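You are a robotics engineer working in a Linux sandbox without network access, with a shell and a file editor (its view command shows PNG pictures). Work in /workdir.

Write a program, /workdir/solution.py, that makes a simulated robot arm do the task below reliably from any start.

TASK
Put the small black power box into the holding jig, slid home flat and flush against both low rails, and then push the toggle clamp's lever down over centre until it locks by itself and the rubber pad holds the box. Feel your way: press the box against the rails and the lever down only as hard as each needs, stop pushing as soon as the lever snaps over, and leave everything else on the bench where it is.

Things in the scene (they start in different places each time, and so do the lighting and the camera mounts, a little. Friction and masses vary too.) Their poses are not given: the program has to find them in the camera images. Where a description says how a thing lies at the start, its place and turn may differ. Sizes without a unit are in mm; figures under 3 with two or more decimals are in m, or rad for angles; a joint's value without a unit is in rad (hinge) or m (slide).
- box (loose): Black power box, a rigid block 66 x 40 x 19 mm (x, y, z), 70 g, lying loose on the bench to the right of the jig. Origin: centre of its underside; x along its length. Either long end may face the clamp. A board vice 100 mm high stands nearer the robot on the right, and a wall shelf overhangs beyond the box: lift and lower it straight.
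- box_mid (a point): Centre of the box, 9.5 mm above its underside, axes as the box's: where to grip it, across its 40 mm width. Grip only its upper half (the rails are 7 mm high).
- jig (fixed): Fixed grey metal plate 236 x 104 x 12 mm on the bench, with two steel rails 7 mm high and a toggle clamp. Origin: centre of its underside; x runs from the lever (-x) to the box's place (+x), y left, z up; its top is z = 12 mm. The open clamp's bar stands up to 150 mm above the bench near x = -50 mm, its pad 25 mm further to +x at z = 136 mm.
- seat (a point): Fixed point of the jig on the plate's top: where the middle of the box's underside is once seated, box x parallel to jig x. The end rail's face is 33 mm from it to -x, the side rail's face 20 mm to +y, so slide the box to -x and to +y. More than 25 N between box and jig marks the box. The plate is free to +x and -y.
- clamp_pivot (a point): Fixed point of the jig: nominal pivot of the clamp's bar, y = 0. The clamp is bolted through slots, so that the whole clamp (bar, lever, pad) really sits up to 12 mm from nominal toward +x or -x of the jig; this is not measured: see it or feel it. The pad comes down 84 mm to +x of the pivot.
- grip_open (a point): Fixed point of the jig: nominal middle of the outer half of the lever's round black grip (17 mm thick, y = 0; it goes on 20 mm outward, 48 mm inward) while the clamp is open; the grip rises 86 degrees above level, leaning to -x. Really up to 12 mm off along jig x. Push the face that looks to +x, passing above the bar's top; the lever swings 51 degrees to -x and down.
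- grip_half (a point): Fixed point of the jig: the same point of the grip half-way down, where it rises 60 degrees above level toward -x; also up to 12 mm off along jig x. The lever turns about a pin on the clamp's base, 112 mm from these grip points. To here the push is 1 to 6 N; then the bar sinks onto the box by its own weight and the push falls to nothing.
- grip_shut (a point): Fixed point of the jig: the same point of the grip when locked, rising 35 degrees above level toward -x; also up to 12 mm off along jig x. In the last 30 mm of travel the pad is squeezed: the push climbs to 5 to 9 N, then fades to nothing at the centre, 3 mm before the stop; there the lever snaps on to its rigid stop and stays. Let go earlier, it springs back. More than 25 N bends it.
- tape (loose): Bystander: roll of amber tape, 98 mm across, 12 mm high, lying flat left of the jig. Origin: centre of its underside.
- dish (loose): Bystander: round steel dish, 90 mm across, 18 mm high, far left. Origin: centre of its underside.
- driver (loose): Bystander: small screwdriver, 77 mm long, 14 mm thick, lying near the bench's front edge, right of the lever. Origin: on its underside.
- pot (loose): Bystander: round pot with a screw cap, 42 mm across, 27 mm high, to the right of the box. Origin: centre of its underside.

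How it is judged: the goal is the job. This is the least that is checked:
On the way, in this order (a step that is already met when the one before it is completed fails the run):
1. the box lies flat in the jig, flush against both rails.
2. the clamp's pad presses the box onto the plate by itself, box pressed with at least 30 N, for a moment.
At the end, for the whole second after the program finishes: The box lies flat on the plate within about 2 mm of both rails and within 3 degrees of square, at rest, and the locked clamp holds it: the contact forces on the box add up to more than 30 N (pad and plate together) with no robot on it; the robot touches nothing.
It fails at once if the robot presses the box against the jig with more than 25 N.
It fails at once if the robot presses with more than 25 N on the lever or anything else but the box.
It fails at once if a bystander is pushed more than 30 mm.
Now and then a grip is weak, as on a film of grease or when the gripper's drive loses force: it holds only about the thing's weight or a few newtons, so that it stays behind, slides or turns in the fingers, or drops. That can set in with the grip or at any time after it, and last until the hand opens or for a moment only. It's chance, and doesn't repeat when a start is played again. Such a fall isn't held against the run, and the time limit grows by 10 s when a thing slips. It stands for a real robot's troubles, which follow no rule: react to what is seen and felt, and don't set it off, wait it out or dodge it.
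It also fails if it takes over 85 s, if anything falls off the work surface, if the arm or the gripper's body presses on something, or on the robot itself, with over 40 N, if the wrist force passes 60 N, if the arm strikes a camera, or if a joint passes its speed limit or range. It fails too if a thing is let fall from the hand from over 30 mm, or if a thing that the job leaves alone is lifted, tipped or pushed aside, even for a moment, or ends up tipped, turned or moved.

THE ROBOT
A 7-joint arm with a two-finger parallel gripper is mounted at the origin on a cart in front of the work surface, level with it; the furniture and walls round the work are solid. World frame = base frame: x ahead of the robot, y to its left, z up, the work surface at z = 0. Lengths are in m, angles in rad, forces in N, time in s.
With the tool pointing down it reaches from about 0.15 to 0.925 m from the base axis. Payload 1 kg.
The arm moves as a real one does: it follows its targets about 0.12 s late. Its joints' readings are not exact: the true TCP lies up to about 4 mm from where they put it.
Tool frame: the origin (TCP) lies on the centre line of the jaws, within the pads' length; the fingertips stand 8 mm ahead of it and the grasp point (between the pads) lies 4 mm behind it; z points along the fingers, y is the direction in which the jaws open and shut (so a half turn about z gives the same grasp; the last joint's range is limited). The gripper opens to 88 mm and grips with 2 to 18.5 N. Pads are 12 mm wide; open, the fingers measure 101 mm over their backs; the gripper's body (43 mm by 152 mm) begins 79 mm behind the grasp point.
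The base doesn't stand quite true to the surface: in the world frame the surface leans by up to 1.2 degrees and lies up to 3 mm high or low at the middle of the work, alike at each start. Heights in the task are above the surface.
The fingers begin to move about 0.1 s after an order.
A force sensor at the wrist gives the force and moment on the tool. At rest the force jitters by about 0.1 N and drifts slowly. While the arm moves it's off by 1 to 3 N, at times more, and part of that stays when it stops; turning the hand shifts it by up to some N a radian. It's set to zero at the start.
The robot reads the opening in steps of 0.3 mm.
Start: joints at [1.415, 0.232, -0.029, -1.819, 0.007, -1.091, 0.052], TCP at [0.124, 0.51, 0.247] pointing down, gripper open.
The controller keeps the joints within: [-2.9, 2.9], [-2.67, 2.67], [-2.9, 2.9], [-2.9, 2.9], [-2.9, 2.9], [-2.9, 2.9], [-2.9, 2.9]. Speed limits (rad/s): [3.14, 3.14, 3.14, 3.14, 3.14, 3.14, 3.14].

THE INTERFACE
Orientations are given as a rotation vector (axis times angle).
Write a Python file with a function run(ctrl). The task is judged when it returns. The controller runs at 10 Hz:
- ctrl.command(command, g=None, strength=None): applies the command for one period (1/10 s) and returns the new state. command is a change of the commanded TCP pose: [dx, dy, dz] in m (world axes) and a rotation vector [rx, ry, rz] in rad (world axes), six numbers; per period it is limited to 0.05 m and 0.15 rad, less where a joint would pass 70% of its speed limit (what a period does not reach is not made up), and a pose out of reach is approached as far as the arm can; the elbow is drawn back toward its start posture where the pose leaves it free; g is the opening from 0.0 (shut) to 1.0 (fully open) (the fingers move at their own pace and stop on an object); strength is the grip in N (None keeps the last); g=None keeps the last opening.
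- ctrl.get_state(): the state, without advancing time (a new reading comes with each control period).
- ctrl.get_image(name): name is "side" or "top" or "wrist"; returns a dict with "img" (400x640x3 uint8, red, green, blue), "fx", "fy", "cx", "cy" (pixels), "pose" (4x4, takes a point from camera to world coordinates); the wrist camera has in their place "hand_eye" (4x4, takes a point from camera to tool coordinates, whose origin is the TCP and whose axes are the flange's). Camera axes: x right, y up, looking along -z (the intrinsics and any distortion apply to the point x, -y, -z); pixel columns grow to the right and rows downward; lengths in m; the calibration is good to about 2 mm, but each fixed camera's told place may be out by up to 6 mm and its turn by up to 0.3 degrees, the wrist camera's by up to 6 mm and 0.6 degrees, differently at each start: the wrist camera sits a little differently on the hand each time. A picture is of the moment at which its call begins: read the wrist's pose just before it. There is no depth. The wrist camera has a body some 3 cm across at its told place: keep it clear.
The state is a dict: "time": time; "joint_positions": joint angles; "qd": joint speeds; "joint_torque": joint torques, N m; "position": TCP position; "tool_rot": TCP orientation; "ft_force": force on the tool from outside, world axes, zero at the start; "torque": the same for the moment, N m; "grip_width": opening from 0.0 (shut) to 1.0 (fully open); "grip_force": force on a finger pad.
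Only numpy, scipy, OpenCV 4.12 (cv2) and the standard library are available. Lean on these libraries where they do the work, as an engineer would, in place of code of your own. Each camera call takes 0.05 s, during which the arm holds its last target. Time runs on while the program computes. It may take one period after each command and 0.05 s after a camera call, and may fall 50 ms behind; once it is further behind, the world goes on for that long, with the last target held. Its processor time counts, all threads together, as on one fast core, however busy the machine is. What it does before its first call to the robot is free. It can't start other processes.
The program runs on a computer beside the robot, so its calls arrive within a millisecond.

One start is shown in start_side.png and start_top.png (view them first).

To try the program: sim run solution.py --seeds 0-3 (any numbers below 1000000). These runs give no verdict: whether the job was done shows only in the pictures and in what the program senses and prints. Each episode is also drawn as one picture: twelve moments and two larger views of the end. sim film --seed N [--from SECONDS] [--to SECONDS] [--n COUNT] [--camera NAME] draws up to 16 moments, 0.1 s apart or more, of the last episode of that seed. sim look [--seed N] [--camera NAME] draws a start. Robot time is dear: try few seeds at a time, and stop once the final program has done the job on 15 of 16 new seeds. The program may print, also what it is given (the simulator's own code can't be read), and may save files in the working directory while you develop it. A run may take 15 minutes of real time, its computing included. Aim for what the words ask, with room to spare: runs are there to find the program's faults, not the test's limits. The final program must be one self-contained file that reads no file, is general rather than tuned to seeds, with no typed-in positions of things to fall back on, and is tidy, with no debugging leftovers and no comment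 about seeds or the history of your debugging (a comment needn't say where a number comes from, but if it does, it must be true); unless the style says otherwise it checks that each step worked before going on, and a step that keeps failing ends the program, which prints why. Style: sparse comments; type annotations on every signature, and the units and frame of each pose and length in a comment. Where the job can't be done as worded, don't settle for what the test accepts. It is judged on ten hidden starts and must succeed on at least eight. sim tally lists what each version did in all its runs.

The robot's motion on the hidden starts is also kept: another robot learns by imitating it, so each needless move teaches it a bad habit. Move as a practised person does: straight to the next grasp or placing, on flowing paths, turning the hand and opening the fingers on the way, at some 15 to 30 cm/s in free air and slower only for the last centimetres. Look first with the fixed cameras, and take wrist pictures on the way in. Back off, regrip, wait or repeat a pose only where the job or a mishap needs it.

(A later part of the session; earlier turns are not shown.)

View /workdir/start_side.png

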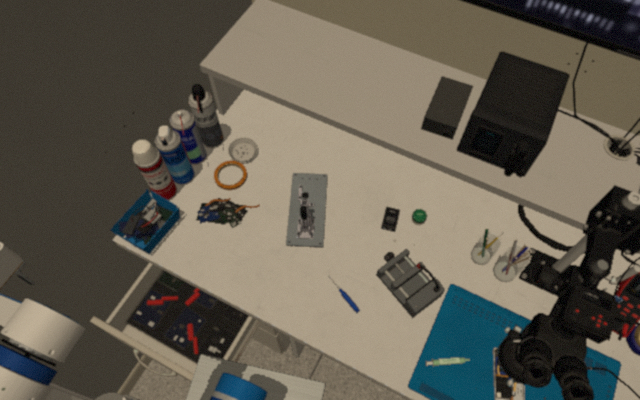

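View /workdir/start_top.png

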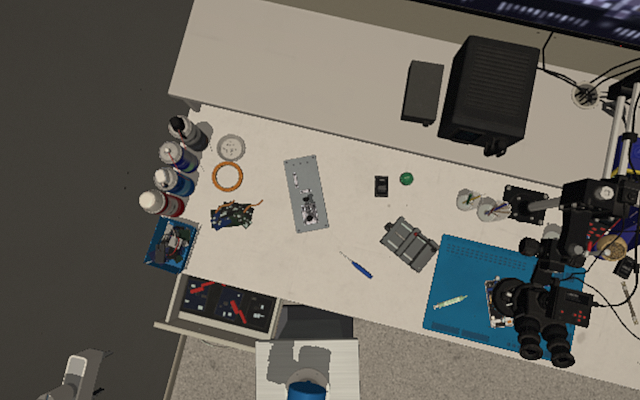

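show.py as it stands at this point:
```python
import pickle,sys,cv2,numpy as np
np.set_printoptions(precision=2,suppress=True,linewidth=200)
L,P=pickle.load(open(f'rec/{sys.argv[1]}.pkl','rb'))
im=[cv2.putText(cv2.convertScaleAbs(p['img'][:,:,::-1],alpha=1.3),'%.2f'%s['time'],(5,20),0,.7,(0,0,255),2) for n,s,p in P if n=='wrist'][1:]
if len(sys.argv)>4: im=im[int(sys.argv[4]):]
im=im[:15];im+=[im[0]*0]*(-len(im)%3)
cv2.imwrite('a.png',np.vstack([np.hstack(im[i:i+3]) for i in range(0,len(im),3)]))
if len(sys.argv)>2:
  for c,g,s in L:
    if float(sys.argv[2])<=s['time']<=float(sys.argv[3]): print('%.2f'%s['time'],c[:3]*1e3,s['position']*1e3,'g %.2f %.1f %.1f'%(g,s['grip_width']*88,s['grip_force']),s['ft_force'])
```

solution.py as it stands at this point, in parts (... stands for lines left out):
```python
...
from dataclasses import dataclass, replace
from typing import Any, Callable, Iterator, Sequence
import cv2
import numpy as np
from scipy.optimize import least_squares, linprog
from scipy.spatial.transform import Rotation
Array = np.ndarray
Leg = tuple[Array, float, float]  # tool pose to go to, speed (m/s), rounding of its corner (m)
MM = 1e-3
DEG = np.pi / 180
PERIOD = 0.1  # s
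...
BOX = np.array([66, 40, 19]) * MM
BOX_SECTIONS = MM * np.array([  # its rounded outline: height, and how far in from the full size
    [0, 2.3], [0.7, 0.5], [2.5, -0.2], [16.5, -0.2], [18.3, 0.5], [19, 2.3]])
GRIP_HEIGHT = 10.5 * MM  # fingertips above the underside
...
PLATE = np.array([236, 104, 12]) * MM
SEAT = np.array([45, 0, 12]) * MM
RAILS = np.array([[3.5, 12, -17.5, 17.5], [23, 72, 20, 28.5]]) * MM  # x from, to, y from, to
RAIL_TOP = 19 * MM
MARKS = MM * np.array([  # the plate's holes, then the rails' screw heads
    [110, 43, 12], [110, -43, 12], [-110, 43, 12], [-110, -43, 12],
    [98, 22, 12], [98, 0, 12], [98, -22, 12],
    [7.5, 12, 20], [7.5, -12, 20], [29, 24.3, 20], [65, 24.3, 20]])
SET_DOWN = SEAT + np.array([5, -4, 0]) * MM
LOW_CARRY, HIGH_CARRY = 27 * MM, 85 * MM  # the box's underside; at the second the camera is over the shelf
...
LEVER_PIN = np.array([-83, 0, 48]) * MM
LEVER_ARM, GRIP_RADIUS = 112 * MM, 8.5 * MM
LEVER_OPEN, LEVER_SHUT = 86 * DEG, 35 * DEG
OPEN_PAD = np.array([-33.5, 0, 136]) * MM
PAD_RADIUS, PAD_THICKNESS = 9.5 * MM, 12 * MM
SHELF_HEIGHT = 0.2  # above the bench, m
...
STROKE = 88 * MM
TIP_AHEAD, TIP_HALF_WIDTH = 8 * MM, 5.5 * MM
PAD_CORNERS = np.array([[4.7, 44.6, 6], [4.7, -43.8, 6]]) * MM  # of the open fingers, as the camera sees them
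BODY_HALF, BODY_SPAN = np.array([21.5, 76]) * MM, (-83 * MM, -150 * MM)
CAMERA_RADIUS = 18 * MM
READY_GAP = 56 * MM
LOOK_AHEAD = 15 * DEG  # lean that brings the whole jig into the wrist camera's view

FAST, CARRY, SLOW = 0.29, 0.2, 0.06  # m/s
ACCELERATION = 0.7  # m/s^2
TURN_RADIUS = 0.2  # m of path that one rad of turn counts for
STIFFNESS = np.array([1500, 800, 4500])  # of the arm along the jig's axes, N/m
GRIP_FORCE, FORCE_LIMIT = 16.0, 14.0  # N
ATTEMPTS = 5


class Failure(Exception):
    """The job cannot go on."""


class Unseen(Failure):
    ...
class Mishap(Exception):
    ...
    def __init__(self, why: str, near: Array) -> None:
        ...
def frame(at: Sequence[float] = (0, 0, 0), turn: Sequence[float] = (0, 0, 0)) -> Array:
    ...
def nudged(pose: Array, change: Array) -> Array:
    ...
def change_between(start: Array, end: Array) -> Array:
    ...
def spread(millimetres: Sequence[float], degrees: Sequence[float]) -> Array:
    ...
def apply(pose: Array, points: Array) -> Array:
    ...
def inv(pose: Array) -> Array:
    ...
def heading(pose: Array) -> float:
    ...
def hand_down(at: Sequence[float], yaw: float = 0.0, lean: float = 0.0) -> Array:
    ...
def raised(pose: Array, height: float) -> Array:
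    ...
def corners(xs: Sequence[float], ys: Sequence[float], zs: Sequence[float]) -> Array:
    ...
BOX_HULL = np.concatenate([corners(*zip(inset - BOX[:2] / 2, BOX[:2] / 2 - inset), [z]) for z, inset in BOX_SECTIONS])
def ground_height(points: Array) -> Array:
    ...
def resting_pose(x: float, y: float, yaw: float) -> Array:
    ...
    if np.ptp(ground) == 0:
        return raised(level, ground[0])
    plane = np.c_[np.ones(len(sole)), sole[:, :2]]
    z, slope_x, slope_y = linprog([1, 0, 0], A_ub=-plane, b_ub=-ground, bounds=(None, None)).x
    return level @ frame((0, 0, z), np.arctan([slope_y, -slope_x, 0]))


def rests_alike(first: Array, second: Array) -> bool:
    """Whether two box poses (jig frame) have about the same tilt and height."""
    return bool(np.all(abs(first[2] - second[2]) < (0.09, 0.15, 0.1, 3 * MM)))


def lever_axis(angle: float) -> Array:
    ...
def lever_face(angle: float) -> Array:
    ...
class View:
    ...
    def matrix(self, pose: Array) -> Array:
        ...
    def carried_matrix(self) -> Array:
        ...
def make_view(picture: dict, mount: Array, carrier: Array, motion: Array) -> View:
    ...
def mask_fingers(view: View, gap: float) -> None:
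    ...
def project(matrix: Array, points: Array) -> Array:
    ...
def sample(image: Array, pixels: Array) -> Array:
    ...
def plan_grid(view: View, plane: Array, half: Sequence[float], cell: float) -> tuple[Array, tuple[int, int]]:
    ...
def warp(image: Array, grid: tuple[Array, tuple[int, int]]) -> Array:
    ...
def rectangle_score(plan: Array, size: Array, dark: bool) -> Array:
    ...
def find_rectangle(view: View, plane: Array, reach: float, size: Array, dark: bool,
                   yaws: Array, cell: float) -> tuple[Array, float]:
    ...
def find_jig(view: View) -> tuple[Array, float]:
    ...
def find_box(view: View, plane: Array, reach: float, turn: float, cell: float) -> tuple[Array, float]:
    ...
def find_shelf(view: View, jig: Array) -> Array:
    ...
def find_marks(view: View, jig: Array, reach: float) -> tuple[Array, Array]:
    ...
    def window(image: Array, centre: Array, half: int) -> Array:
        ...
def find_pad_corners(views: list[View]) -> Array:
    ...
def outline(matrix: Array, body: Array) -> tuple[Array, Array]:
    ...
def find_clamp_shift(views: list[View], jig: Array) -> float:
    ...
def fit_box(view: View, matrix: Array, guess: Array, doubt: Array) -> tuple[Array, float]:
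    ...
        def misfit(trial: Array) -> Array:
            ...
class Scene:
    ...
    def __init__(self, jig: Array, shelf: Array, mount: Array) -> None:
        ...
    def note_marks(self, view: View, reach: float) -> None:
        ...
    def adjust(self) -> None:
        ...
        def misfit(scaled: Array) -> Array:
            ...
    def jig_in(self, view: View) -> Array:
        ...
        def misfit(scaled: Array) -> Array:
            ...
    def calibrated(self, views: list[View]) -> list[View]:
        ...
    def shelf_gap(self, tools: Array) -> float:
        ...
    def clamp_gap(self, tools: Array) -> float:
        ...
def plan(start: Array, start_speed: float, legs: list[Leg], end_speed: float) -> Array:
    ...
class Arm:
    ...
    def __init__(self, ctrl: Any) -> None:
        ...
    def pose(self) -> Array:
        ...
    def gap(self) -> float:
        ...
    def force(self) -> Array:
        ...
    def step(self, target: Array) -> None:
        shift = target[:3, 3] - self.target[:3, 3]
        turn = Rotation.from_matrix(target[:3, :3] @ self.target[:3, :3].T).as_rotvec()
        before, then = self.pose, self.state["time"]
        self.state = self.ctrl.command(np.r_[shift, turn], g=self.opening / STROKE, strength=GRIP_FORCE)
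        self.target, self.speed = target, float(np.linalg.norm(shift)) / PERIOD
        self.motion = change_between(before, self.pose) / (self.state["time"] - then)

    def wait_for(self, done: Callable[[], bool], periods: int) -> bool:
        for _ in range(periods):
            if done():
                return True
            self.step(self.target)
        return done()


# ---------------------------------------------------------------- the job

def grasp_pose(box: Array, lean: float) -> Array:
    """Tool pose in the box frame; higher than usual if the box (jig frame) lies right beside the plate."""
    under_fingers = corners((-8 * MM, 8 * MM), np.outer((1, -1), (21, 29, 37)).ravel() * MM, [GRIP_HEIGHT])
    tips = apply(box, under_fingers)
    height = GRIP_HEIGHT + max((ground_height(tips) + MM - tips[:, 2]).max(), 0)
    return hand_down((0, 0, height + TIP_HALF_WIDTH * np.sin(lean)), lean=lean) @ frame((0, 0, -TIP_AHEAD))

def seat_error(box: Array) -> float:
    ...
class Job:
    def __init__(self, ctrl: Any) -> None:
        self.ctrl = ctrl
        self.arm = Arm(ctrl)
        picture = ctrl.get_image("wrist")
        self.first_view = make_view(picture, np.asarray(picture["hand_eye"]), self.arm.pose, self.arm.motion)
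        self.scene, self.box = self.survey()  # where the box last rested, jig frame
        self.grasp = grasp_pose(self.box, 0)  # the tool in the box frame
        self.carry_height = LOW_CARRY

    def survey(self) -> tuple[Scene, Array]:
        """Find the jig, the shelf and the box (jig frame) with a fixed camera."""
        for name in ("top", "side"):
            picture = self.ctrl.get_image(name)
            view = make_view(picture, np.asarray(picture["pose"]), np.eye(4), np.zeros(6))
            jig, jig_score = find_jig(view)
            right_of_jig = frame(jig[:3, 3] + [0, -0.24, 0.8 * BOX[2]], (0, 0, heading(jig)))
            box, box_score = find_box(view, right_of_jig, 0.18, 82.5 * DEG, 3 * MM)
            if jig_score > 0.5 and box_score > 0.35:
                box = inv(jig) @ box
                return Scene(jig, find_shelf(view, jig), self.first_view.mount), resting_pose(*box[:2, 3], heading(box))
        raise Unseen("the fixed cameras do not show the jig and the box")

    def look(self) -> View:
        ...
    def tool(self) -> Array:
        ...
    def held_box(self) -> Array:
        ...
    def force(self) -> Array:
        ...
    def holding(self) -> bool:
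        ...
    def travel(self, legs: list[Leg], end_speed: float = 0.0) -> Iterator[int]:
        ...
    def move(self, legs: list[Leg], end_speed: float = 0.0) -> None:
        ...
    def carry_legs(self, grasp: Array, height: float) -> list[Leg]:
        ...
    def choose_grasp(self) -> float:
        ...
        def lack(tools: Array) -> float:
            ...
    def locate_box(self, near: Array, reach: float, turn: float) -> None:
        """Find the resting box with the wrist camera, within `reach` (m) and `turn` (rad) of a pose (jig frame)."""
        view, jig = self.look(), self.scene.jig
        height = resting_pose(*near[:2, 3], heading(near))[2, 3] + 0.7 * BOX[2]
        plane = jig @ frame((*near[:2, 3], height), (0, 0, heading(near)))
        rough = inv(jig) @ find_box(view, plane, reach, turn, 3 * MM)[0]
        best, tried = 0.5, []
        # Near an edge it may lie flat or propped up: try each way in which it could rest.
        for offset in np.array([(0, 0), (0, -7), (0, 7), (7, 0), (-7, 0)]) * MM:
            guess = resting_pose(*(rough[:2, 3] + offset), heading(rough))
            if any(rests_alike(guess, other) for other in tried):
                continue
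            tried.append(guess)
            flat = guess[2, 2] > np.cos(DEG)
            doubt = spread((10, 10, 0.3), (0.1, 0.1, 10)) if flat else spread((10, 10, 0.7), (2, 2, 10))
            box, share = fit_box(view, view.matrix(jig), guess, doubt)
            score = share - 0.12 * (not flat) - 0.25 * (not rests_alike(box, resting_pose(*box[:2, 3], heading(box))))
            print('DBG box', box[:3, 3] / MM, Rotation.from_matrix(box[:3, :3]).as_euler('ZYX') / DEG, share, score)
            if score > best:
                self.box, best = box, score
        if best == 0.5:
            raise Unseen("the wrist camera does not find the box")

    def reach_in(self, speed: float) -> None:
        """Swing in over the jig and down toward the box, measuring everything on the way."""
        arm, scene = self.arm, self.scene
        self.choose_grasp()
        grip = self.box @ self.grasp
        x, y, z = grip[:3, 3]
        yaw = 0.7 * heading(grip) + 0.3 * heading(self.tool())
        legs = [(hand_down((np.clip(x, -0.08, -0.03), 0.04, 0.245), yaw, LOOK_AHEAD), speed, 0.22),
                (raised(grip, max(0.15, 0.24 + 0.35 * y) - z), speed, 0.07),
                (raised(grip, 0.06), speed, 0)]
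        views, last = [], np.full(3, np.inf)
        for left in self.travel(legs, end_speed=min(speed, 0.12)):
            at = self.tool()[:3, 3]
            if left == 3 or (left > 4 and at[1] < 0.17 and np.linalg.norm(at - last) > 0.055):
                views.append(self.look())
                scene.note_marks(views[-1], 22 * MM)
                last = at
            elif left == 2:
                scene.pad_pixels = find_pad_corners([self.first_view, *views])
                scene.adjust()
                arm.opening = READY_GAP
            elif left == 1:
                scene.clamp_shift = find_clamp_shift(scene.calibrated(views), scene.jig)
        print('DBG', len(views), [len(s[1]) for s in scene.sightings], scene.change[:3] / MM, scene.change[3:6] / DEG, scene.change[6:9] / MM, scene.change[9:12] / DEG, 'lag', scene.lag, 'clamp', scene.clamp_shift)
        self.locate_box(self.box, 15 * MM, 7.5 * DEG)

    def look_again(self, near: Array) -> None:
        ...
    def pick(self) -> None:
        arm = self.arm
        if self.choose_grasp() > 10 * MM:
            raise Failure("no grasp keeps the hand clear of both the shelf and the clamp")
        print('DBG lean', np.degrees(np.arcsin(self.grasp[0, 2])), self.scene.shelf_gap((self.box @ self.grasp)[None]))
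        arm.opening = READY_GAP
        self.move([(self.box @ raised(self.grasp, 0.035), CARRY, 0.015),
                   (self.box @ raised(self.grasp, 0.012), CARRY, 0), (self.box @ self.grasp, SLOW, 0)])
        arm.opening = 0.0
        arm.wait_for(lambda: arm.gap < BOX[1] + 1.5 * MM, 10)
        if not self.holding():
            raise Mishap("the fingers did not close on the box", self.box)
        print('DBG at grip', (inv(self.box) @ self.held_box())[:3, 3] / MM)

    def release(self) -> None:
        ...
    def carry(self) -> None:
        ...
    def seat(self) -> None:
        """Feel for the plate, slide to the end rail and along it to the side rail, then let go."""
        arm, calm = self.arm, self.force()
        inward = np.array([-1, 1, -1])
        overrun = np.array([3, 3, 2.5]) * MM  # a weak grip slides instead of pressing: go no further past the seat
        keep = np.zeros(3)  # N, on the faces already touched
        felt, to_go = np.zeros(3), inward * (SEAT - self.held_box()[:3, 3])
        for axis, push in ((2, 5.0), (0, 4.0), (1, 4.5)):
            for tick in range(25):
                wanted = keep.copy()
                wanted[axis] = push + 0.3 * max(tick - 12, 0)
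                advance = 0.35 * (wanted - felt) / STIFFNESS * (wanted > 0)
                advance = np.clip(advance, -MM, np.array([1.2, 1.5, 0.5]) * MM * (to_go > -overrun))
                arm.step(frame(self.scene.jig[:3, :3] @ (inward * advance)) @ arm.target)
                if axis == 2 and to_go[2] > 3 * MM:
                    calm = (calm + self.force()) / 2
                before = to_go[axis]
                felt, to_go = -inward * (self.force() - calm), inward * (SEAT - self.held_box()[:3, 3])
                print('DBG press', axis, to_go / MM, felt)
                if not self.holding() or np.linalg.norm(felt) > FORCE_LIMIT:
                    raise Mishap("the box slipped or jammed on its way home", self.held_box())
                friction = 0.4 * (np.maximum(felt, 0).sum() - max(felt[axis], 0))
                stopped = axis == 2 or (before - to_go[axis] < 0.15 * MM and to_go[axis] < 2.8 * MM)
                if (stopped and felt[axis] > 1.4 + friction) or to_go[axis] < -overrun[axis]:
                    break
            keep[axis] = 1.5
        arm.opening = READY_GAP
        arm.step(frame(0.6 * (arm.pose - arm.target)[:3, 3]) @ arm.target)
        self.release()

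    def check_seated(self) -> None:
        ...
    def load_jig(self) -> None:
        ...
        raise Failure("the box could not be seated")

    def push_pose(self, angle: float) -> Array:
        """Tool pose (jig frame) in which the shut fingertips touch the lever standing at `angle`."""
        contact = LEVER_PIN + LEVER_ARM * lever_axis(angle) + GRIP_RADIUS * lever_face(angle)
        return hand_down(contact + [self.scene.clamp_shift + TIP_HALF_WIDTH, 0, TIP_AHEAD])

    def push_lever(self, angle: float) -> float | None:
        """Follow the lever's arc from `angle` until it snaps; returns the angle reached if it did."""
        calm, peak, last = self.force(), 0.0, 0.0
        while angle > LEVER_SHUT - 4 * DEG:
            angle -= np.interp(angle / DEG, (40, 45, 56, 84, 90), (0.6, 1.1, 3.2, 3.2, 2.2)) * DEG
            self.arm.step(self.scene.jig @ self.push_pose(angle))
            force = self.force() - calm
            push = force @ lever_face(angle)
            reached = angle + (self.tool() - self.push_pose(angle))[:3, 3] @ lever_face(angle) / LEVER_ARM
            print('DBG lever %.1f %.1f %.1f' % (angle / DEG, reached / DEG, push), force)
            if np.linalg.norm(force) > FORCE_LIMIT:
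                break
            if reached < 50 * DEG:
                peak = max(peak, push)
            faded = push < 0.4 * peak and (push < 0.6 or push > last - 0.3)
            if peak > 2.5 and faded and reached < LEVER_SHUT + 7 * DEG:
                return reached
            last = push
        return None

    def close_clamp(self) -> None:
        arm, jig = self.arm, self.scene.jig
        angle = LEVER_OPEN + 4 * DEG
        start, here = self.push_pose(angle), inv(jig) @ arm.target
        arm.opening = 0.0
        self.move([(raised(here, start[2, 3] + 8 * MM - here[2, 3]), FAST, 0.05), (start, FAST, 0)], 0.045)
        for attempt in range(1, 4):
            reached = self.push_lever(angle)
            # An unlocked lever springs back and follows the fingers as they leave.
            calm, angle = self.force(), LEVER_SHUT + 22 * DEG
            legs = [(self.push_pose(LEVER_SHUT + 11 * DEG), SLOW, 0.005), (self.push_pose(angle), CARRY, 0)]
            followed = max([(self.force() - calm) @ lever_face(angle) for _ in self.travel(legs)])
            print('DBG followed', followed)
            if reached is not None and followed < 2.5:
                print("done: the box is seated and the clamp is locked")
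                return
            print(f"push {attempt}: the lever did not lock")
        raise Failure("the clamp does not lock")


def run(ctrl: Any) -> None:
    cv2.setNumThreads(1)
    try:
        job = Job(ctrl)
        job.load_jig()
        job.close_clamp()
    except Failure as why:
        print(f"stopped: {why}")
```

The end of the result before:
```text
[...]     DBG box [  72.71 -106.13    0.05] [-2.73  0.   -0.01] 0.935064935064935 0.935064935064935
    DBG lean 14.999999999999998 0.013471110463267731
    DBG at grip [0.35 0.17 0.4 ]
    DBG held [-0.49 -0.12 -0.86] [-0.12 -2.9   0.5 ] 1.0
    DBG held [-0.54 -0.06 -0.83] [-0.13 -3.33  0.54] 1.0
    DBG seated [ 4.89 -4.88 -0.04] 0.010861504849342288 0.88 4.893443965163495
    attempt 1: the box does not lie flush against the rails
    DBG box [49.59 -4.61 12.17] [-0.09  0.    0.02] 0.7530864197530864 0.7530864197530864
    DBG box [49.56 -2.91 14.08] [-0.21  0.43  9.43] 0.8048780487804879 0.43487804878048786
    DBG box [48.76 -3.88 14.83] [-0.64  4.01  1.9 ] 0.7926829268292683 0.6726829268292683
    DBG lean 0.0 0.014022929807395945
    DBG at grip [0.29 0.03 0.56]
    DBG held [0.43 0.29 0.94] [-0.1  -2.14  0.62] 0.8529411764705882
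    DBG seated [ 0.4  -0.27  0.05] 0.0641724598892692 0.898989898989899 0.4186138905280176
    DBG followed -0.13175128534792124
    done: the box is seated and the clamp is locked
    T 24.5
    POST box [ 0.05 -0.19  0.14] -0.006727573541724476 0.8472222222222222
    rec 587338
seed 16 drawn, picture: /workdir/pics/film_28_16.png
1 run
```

```bash
cd /workdir; python3 show.py 210591 5.4 8.6 7
```

View /workdir/a.png

```text
5.45 [ 9.48  9.79 -0.1 ] [ 572.71 -104.21   45.79] g 0.00 40.6 16.0 [-0.35  1.24 -0.39]
5.55 [12.35 14.23 -0.14] [582.14 -94.7   47.63] g 0.00 40.6 16.0 [ 0.36  0.11 -0.06]
5.65 [11.77 15.33 -0.15] [593.58 -81.52  47.63] g 0.00 40.6 16.0 [-0.26  0.81 -1.12]
5.80 [11.48 15.77 -0.25] [607.61 -62.88  47.04] g 0.00 40.6 16.0 [ 0.5   0.87 -0.35]
5.90 [11.48 15.67 -0.21] [616.81 -50.34  46.44] g 0.00 40.6 16.0 [-0.14  0.41  0.54]
6.00 [11.19 15.23 -0.18] [628.27 -34.62  46.03] g 0.50 40.6 16.0 [0.78 1.09 0.3 ]
6.15 [ 8.06 11.32 -0.24] [641.46 -16.12  45.65] g 0.50 43.9 0.0 [ 1.35  0.76 -0.05]
6.25 [-1.88 -2.61 14.04] [646.26  -8.41  46.8 ] g 0.64 43.9 0.0 [1.21 0.97 0.14]
6.35 [-5.69 -7.94 10.91] [645.97  -7.37  55.18] g 0.64 53.2 0.0 [ 0.73  0.9  -0.53]
6.45 [-7.12 -9.94  9.86] [643.11 -13.87  68.06] g 0.64 55.5 0.0 [1.25 0.49 0.12]
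6.55 [-4.44 -6.2   6.15] [636.49 -23.73  78.52] g 0.64 55.9 0.0 [1.55 0.4  0.08]
6.65 [-1.48 -2.07  2.05] [631.43 -30.99  85.16] g 0.64 55.9 0.0 [ 0.51  0.23 -0.21]
6.80 [ 1.37  0.65 -5.27] [629.02 -33.98  87.48] g 0.64 55.9 0.0 [ 0.59  0.5  -0.19]
6.90 [  2.57   1.21 -10.75] [630.45 -33.26  83.9 ] g 0.64 55.9 0.0 [0.05 0.64 0.25]
7.00 [  1.78   0.8  -15.66] [632.59 -32.15  73.51] g 0.64 55.9 0.0 [ 1.39 -0.29  0.06]
7.10 [  0.09  -0.01 -11.2 ] [634.05 -31.14  58.96] g 0.64 55.9 0.0 [ 0.61  0.27 -0.74]
7.20 [-0.03 -0.04 -6.14] [633.69 -30.76  46.58] g 0.64 55.9 0.0 [0.65 0.77 0.17]
7.30 [-0.02 -0.04 -5.61] [633.8  -31.01  39.26] g 0.64 55.9 0.0 [0.65 0.72 0.15]
7.40 [-0.01 -0.02 -3.03] [634.11 -31.24  34.27] g 0.64 55.9 0.0 [0.75 0.4  0.48]
7.50 [0. 0. 0.] [634.08 -31.3   31.15] g 0.00 55.9 0.0 [0.82 0.57 0.29]
7.60 [0. 0. 0.] [634.2  -31.34  30.34] g 0.00 44.6 0.0 [0.75 0.37 0.35]
7.70 [0. 0. 0.] [634.34 -31.6   30.18] g 0.00 41.6 15.8 [0.37 0.39 2.93]
7.80 [0. 0. 0.] [634.54 -31.82  30.12] g 0.00 41.6 15.8 [0.14 0.35 3.63]
7.90 [0. 0. 0.] [634.53 -31.81  30.14] g 0.00 41.6 15.8 [0.59 0.19 3.13]
8.00 [0. 0. 0.] [634.51 -31.83  30.14] g 0.00 41.6 15.8 [ 0.89 -0.1   2.66]
8.10 [0. 0. 0.] [634.51 -31.81  30.15] g 0.00 41.6 15.8 [ 0.86 -0.33  2.55]
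8.20 [0. 0. 0.] [634.48 -31.8   30.16] g 0.00 41.6 15.8 [ 1.11 -0.53  2.11]
8.30 [0. 0. 0.] [634.4  -31.71  30.17] g 0.00 41.6 15.8 [ 1.08 -0.1   2.2 ]
8.40 [0. 0. 0.] [634.31 -31.62  30.2 ] g 0.00 41.6 15.8 [ 1.07 -0.36  2.2 ]
8.50 [0.03 0.04 4.69] [633.94 -31.11  30.41] g 0.00 41.6 15.7 [ 0.69  0.65 -0.68]
8.60 [2.23 3.71 8.65] [632.59 -29.7   33.23] g 0.00 41.6 15.7 [ 0.81  0.76 -0.84]
```

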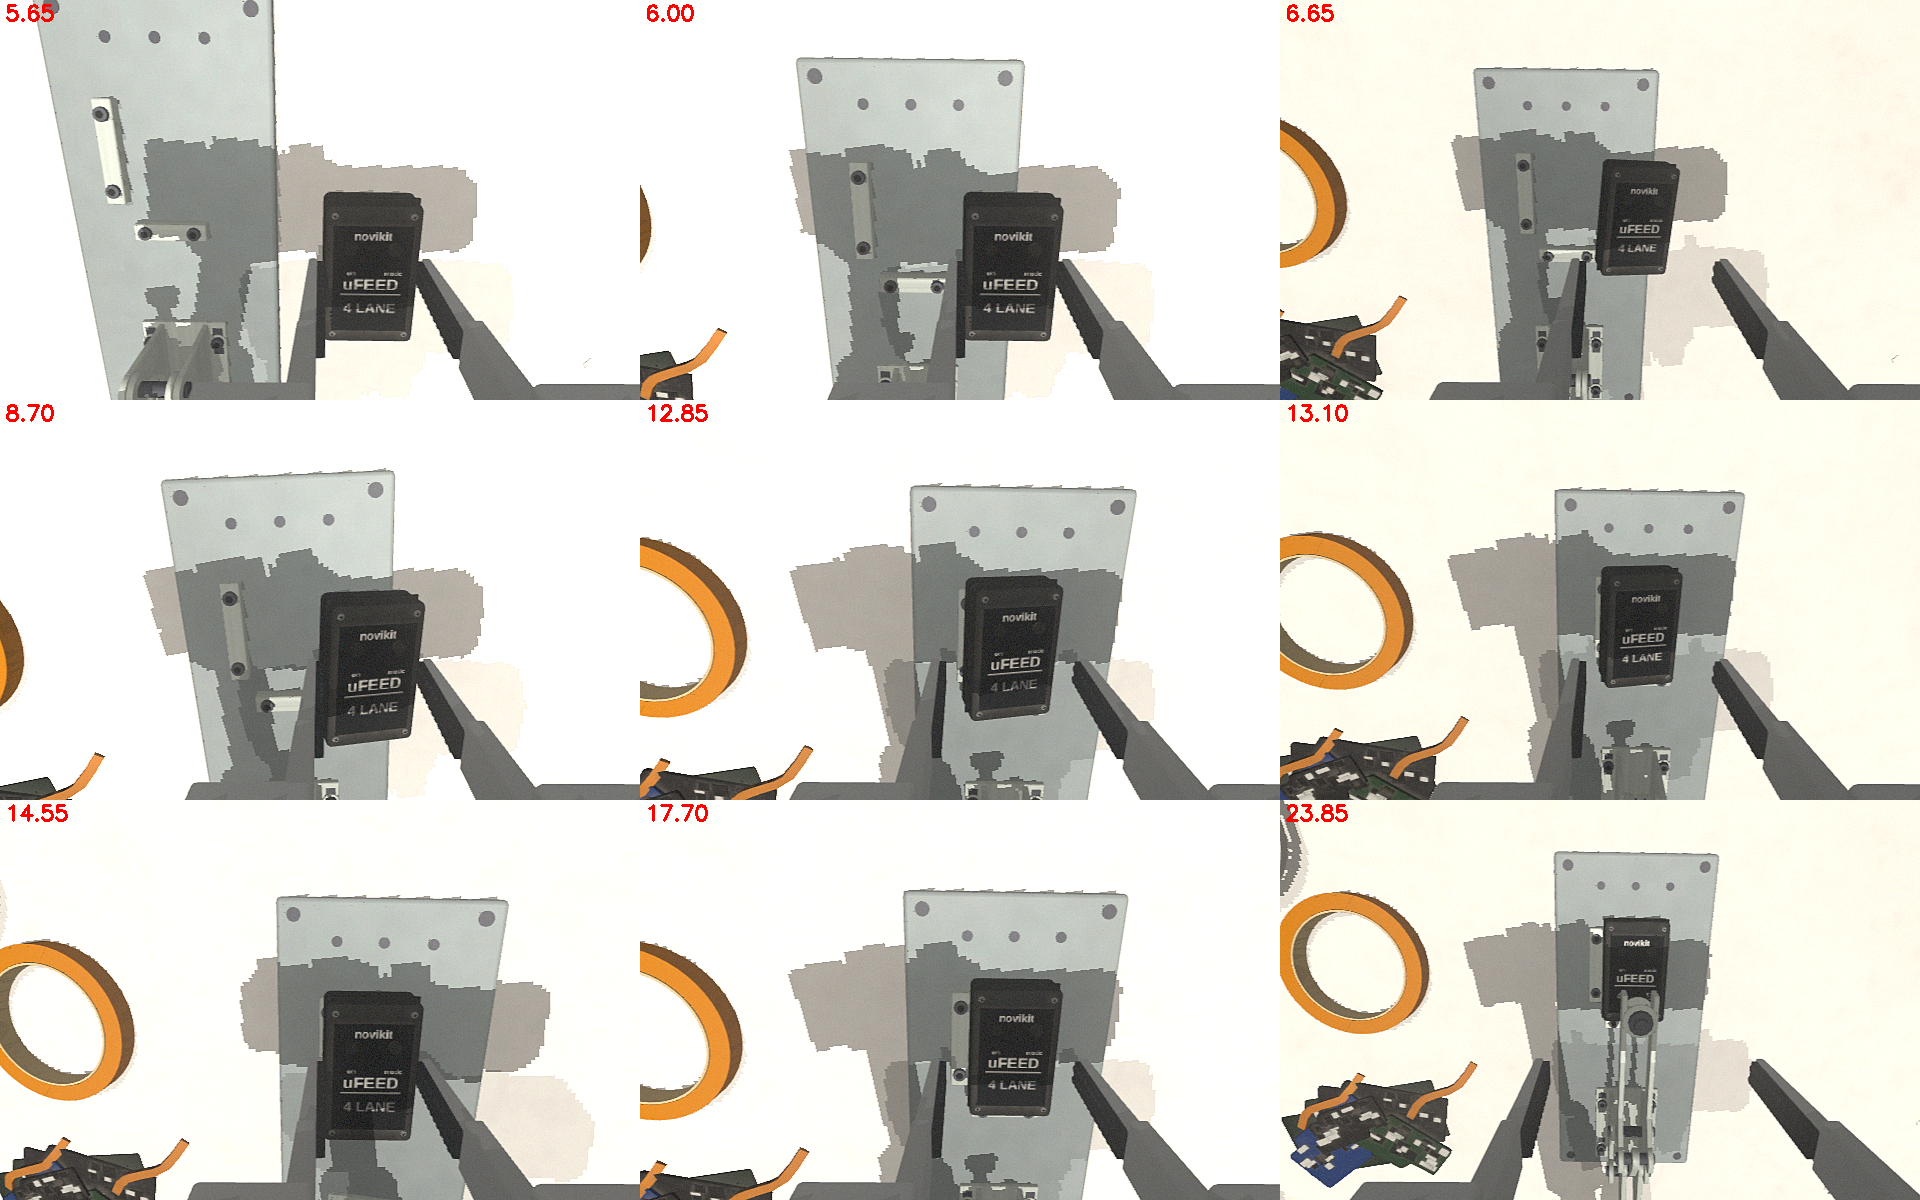

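```bash
cd /workdir; python3 - <<'E'
import re
s=open('solution.py').read()
def rep(a,b):
    global s
    assert s.count(a)==1,a
    s=s.replace(a,b)
def between(a,b,new):
    global s
    i=s.index(a);j=s.index(b,i);s=s[:i]+new+s[j:]
between("        best, tried = 0.5, []","    def reach_in(",'''        fits, tried = [], []
        for guess in resting_poses(rough, 7 * MM):
            if any(rests_alike(guess, other) for other in tried):
                continue
            tried.append(guess)
            flat = guess[2, 2] > np.cos(DEG)
            doubt = spread((10, 10, 0.3), (0.1, 0.1, 10)) if flat else spread((10, 10, 0.7), (2, 2, 10))
            box, share = fit_box(view, view.matrix(jig), guess, doubt)
            supported = any(rests_alike(box, other) for other in resting_poses(box, 3 * MM))
            fits.append((share - 0.12 * (not flat) - 0.2 * (not supported), box))
            print('DBG box', box[:3, 3] / MM, Rotation.from_matrix(box[:3, :3]).as_euler('ZYX') / DEG, share, fits[-1][0])
        score, box = max(fits, key=lambda fit: fit[0])
        if score < 0.5:
            raise Unseen("the wrist camera does not find the box")
        self.box = box

''')
rep("def rests_alike(",'''def resting_poses(near: Array, reach: float) -> Iterator[Array]:
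    """The ways the box could rest within `reach` (m) of a pose (jig frame): by an edge, flat or propped up."""
    for offset in np.array([(0, 0), (0, -1), (0, 1), (1, 0), (-1, 0), (-1, 1)]) * reach:
        yield resting_pose(*(near[:2, 3] + offset), heading(near))


def rests_alike(''')
rep("arm.wait_for(lambda: arm.gap < BOX[1] + 1.5 * MM, 10)",'arm.wait_for(lambda: arm.gap < BOX[1] + 1.5 * MM or arm.state["grip_force"] > 0.8 * GRIP_FORCE, 10)')
between("    def wait_for(","\n\n# ---------------------------------------------------------------- the job",'''    def wait_for(self, done: Callable[[], bool], periods: int) -> None:
        for _ in range(periods):
            if done():
                return
            self.step(self.target)
''')
rep("def push_lever(self, angle: float) -> float | None:","def push_lever(self, angle: float) -> bool:")
rep("Follow the lever's arc from `angle` until it snaps; returns the angle reached if it did.","Follow the lever's arc from `angle` (rad); stops and returns True once the push peaks and fades.")
rep("                return reached\n            last = push\n        return None","                return True\n            last = push\n        return False")
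between("    def close_clamp(","\n\ndef run(",'''    def close_clamp(self) -> None:
        angle = LEVER_OPEN + 4 * DEG
        start, here = self.push_pose(angle), inv(self.scene.jig) @ self.arm.target
        self.arm.opening = 0.0
        self.move([(raised(here, start[2, 3] + 8 * MM - here[2, 3]), FAST, 0.05), (start, FAST, 0)], end_speed=0.045)
        for attempt in range(1, ATTEMPTS + 1):
            snapped = self.push_lever(angle)
            # An unlocked lever springs back and follows the fingers as they leave.
            angle = LEVER_SHUT + 23 * DEG
            legs = [(self.push_pose(LEVER_SHUT + 11 * DEG), SLOW, 0.005), (self.push_pose(angle), CARRY, 0)]
            pushes = [self.force() @ lever_face(LEVER_SHUT) for _ in self.travel(legs)]
            print('DBG followed', np.array(pushes) - pushes[-1])
            if snapped and max(pushes[1:]) - pushes[-1] < 2.5:
                return
            print(f"push {attempt}: the lever did not lock")
        raise Failure("the clamp does not lock")
''')
rep("        job.close_clamp()\n",'        job.close_clamp()\n        print("done: the box is seated and the clamp is locked")\n')
rep('''                box = inv(jig) @ box
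                return Scene(jig, find_shelf(view, jig), self.first_view.mount), resting_pose(*box[:2, 3], heading(box))
''','''                scene, box = Scene(jig, find_shelf(view, jig), self.first_view.mount), inv(jig) @ box
                return scene, resting_pose(*box[:2, 3], heading(box))
''')
rep("GRIP_FORCE, FORCE_LIMIT = 16.0, 14.0  # N\n","GRIP_FORCE, TOUCH_FORCE, FORCE_LIMIT = 16.0, 1.5, 14.0  # N\n")
rep("felt[axis] > 1.4 + friction","felt[axis] > TOUCH_FORCE + friction");rep("keep[axis] = 1.5","keep[axis] = TOUCH_FORCE")
rep("""        inward = np.array([-1, 1, -1])
""","""        inward = np.array([-1, 1, -1])  # along the jig's axes: toward end rail, side rail and plate
""")
rep("""        for axis, push in ((2, 5.0), (0, 4.0), (1, 4.5)):
""","""        for axis, push in ((2, 5.0), (0, 4.0), (1, 4.5)):  # N aimed at; a stage ends as soon as it is home
""")
rep("""        arm.opening = READY_GAP
        arm.step(frame(0.6 * (arm.pose - arm.target)[:3, 3]) @ arm.target)
""","""        arm.opening = READY_GAP
        arm.step(frame(0.6 * (arm.pose - arm.target)[:3, 3]) @ arm.target)  # ease off as the fingers open
""")
rep("self.carry_height = LOW_CARRY\n","self.carry_height = LOW_CARRY  # m\n")
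open('solution.py','w').write(s)
E
./go 13 "DROP=-0.075" | grep -v "DBG lever\|DBG press"; ./go 17 "
_p=Job.push_lever;M=[]
def _q(s,a):
    M.append(1)
    if len(M)>1: return _p(s,a)
    while a>41*DEG: a-=1.5*DEG; s.arm.step(s.scene.jig@s.push_pose(a))
    return True
Job.push_lever=_q
" | grep -v "DBG press"; ./go 23,50,56,60 | grep -v "DBG lever\|DBG press"
```

```text
seed 13: ran (18.9 s)
  peaks (forces smoothed over 0.04 s; joint_speed as a share of its limit): {'wrist_N': 7.02, 'joint_speed': 0.2}
  printed:
    DBG 6 [7, 10, 10, 10, 10, 8] [-2.63  0.29 -0.41] [-0.48  0.05 -0.23] [-5.2   1.67 -2.91] [-0.28 -0.17  0.67] lag -0.001419286575639277 clamp -0.0105
    DBG box [ -23.22 -128.63   -0.05] [ 2.44 -0.01  0.01] 1.0 1.0
    DBG lean 0.0 0.08441804314229846
    DBG at grip [ 0.17 -0.15 -0.32]
    DBG held [0.08 0.29 0.09] [-0.01 -0.99  0.24] 0.9552238805970149
    INJECT [ 19.7  -62.08  28.13]
    DBG held [0.03 0.29 0.17] [-0.01 -0.99  0.3 ] 0.9552238805970149
    attempt 1: the box slipped out of the fingers
    DBG box [ 34.31 -41.11  12.22] [-3.47 -0.    0.02] 0.6049382716049383 0.6049382716049383
    DBG box [ 35.38 -38.49  15.18] [-3.85 -0.7  11.56] 0.9629629629629629 0.8429629629629629
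    DBG lean 0.0 0.03366255744274581
    DBG at grip [0.19 0.46 0.06]
    DBG held [0.34 0.21 0.19] [-0.03 -0.08  0.25] 0.9850746268656716
    DBG held [ 0.28  0.21 -0.01] [-0.03  0.19  0.22] 0.9701492537313433
    DBG seated [ 0.5  -0.39  0.02] -0.008087792538197627 0.94 0.5052686796378908
    DBG followed [0.41 0.25 0.24 0.04 0.27 0.25 0.  ]
    done: the box is seated and the clamp is locked
    T 15.95
    POST box [ 0.6  -0.24  0.1 ] -0.11030945587419246 0.8421052631578947
    rec 210591
seed 13 drawn, picture: /workdir/pics/film_29_13.png
1 run
seed 17: ran (19.05 s)
  peaks (forces smoothed over 0.04 s; joint_speed as a share of its limit): {'wrist_N': 7.09, 'joint_speed': 0.2}
  printed:
    DBG 6 [5, 10, 10, 10, 4, 4] [ 8.97 -2.57 -0.34] [-0.37 -0.31  0.23] [-1.84 -1.87 -5.14] [ 0.1  -0.45  0.63] lag -0.002344318394988389 clamp -0.006
    DBG box [ -69.82 -107.7    -0.16] [ 2.3 -0.  -0. ] 0.9863013698630136 0.9863013698630136
    DBG lean 0.0 0.11295195322653957
    DBG at grip [ 0.3  -0.1  -0.21]
    DBG held [-0.1   0.18  0.01] [-0.12 -1.02  0.22] 0.9428571428571428
    DBG held [ 0.31  0.14 -0.05] [-0.09 -0.42  0.47] 0.9428571428571428
    DBG seated [ 0.29 -0.32  0.05] 0.13051749266681717 0.9595959595959596 0.396502036088462
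    DBG followed [6.32 5.4  3.3  0.92 0.  ]
    push 1: the lever did not lock
    DBG lever 54.8 55.7 0.3 [0.13 0.11 0.25]
    DBG lever 51.8 54.6 -0.2 [-0.28  0.43  0.11]
    DBG lever 49.4 51.7 -1.0 [-0.68  0.36 -0.8 ]
    DBG lever 47.5 49.7 0.7 [0.9  0.02 0.  ]
    DBG lever 45.9 48.6 3.0 [ 2.51 -1.45  1.65]
    DBG lever 44.6 47.4 4.1 [ 3.51 -1.49  2.23]
    DBG lever 43.6 46.3 4.9 [ 4.08 -1.25  2.82]
    DBG lever 42.6 45.2 5.9 [ 4.59 -1.36  3.78]
    DBG lever 41.8 44.3 6.3 [ 4.99 -1.73  4.05]
    DBG lever 41.0 43.5 6.6 [ 4.77 -1.68  4.56]
    DBG lever 40.3 42.8 6.3 [ 4.28 -1.72  4.68]
    DBG lever 39.7 42.0 6.0 [ 4.09 -1.33  4.47]
    DBG lever 39.1 41.2 5.8 [ 4.27 -1.32  4.01]
    DBG lever 38.5 40.3 5.1 [ 4.26 -1.73  3.13]
    DBG lever 37.9 39.3 4.5 [ 4.51 -1.31  2.18]
    DBG lever 37.3 38.3 2.8 [ 3.82 -1.17  0.66]
    DBG lever 36.7 37.0 1.1 [ 1.46 -0.74  0.29]
    DBG lever 36.1 35.3 -0.4 [-0.23  0.31 -0.28]
    DBG followed [ 0.   -0.18  0.01  0.59  0.06  0.23  0.  ]
    done: the box is seated and the clamp is locked
    T 16.1
    POST box [ 0.13 -0.11  0.13] -0.04625469650134118 0.88
    rec 897934
seed 17 drawn, picture: /workdir/pics/film_30_17.png
1 run
seed 23: ran (17.05 s)
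  peaks (forces smoothed over 0.04 s; joint_speed as a share of its limit): {'wrist_N': 7.06, 'joint_speed': 0.27}
  printed:
    DBG 8 [4, 8, 11, 11, 10, 10, 9, 9] [-0.26  6.23 -0.51] [-0.44  0.16  0.82] [-2.83  2.63 -4.55] [ 0.1  -0.2   0.88] lag -0.0009736371319289546 clamp 0.003
    DBG box [  69.89 -119.29   -0.05] [19.88  0.   -0.  ] 1.0 1.0
    DBG lean 13.499999999999998 0.014519022149804786
    DBG at grip [ 0.52 -0.29 -0.09]
    DBG held [-0.12 -0.02 -0.91] [ 0.05 -2.54  0.45] 1.0
    DBG held [-0.05  0.02 -0.8 ] [ 0.04 -3.04  0.47] 1.0
    DBG seated [ 0.23 -0.27  0.01] -0.05072967304841921 0.9607843137254902 0.2973508321323856
    DBG followed [ 0.39  0.05 -0.41  0.19  0.49  0.76  0.  ]
    done: the box is seated and the clamp is locked
    T 14.1
    POST box [ 0.3  -0.36  0.11] 0.037015866355168264 0.9066666666666666
    rec 530605
seed 50: ran (18.4 s)
  peaks (forces smoothed over 0.04 s; joint_speed as a share of its limit): {'wrist_N': 6.98, 'joint_speed': 0.2}
  printed:
    DBG 9 [11, 10, 9, 10, 4, 4, 4, 5] [14.1   2.92 -2.13] [-0.3   0.3   0.45] [-6.12  0.5  -0.95] [-0.17 -0.66  1.05] lag 1.0789444788948787e-05 clamp -0.007
    DBG box [ -96.89 -334.4    -0.07] [-1.33  0.    0.01] 0.9295774647887324 0.9295774647887324
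    DBG lean 12.000000000000002 0.013774926114026156
    DBG at grip [ 0.19 -0.26 -0.4 ]
    DBG held [-0.7  -0.15  1.18] [ 0.05 -2.21  0.44] 1.0
    DBG held [-0.78 -0.14  1.2 ] [ 0.05 -1.92  0.45] 0.9848484848484849
    DBG seated [ 0.04 -0.27 -0.04] -0.1195124887132233 0.8478260869565217 0.3432399092044569
    DBG followed [-0.35  0.18  0.19  0.41  0.24  0.15  0.  ]
    done: the box is seated and the clamp is locked
    T 15.45
    POST box [ 0.18 -0.26  0.1 ] -0.19964242808687915 0.8783783783783784
    rec 233775
seed 56: ran (18.3 s)
  peaks (forces smoothed over 0.04 s; joint_speed as a share of its limit): {'wrist_N': 7.08, 'joint_speed': 0.23}
  printed:
    DBG 5 [6, 6, 11, 10, 10] [ 2.59  5.63 -0.11] [-0.28  0.45 -0.25] [-4.61 -2.32  0.68] [-0.32 -0.44  0.75] lag -0.0003914414760466757 clamp 0.0
    DBG box [ -79.01 -145.53   -0.05] [-45.95   0.    -0.  ] 1.0 1.0
    DBG lean 13.499999999999998 0.06285187327990169
    DBG at grip [ 0.36 -0.1  -0.3 ]
    DBG held [-0.11 -0.05 -0.75] [ 0.08 -1.65  0.43] 1.0
    DBG held [-0.13 -0.05 -0.8 ] [ 0.08 -1.58  0.45] 1.0
    DBG seated [-0.04 -0.17  0.1 ] 0.004781756956261305 0.9175257731958762 0.1707900912351866
    DBG followed [-0.48 -0.61 -0.72 -0.26 -0.76 -0.7   0.  ]
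    done: the box is seated and the clamp is locked
    T 15.35
    POST box [ 0.09 -0.13  0.13] -0.04028959243373997 0.8904109589041096
    rec 669409
seed 60: ran (18.6 s)
  peaks (forces smoothed over 0.04 s; joint_speed as a share of its limit): {'wrist_N': 7.3, 'joint_speed': 0.18}
  printed:
    DBG 7 [3, 3] [ 1.12  2.21 -3.95] [-0.03  0.07 -0.72] [-4.7  -3.12 -0.29] [-0.22  0.01  0.35] lag -5.614594316429233e-05 clamp 0.0095
    DBG box [ -44.69 -177.67   -0.02] [ 1.87 -0.   -0.01] 0.9857142857142858 0.9857142857142858
    DBG lean 0.0 0.05675092601102573
    DBG at grip [ 0.01 -0.16 -0.42]
    DBG held [0.59 0.14 4.46] [-0.03 -0.9   0.2 ] 0.9552238805970149
    DBG held [0.75 0.12 4.5 ] [-0.02 -1.73  0.24] 0.9552238805970149
    DBG seated [ 0.06 -0.27 -0.03] 0.042115851987871336 0.8241758241758241 0.2983975384626379
    DBG followed [-0.06  0.32 -0.14  0.25 -0.01 -0.53  0.  ]
    done: the box is seated and the clamp is locked
    T 15.75
    POST box [ 0.15 -0.13  0.04] -0.05099468503924719 0.9452054794520548
    rec 229711
seed 23 drawn, picture: /workdir/pics/film_34_23.png
seed 50 drawn, picture: /workdir/pics/film_34_50.png
seed 56 drawn, picture: /workdir/pics/film_34_56.png
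seed 60 drawn, picture: /workdir/pics/film_34_60.png
4 run
```

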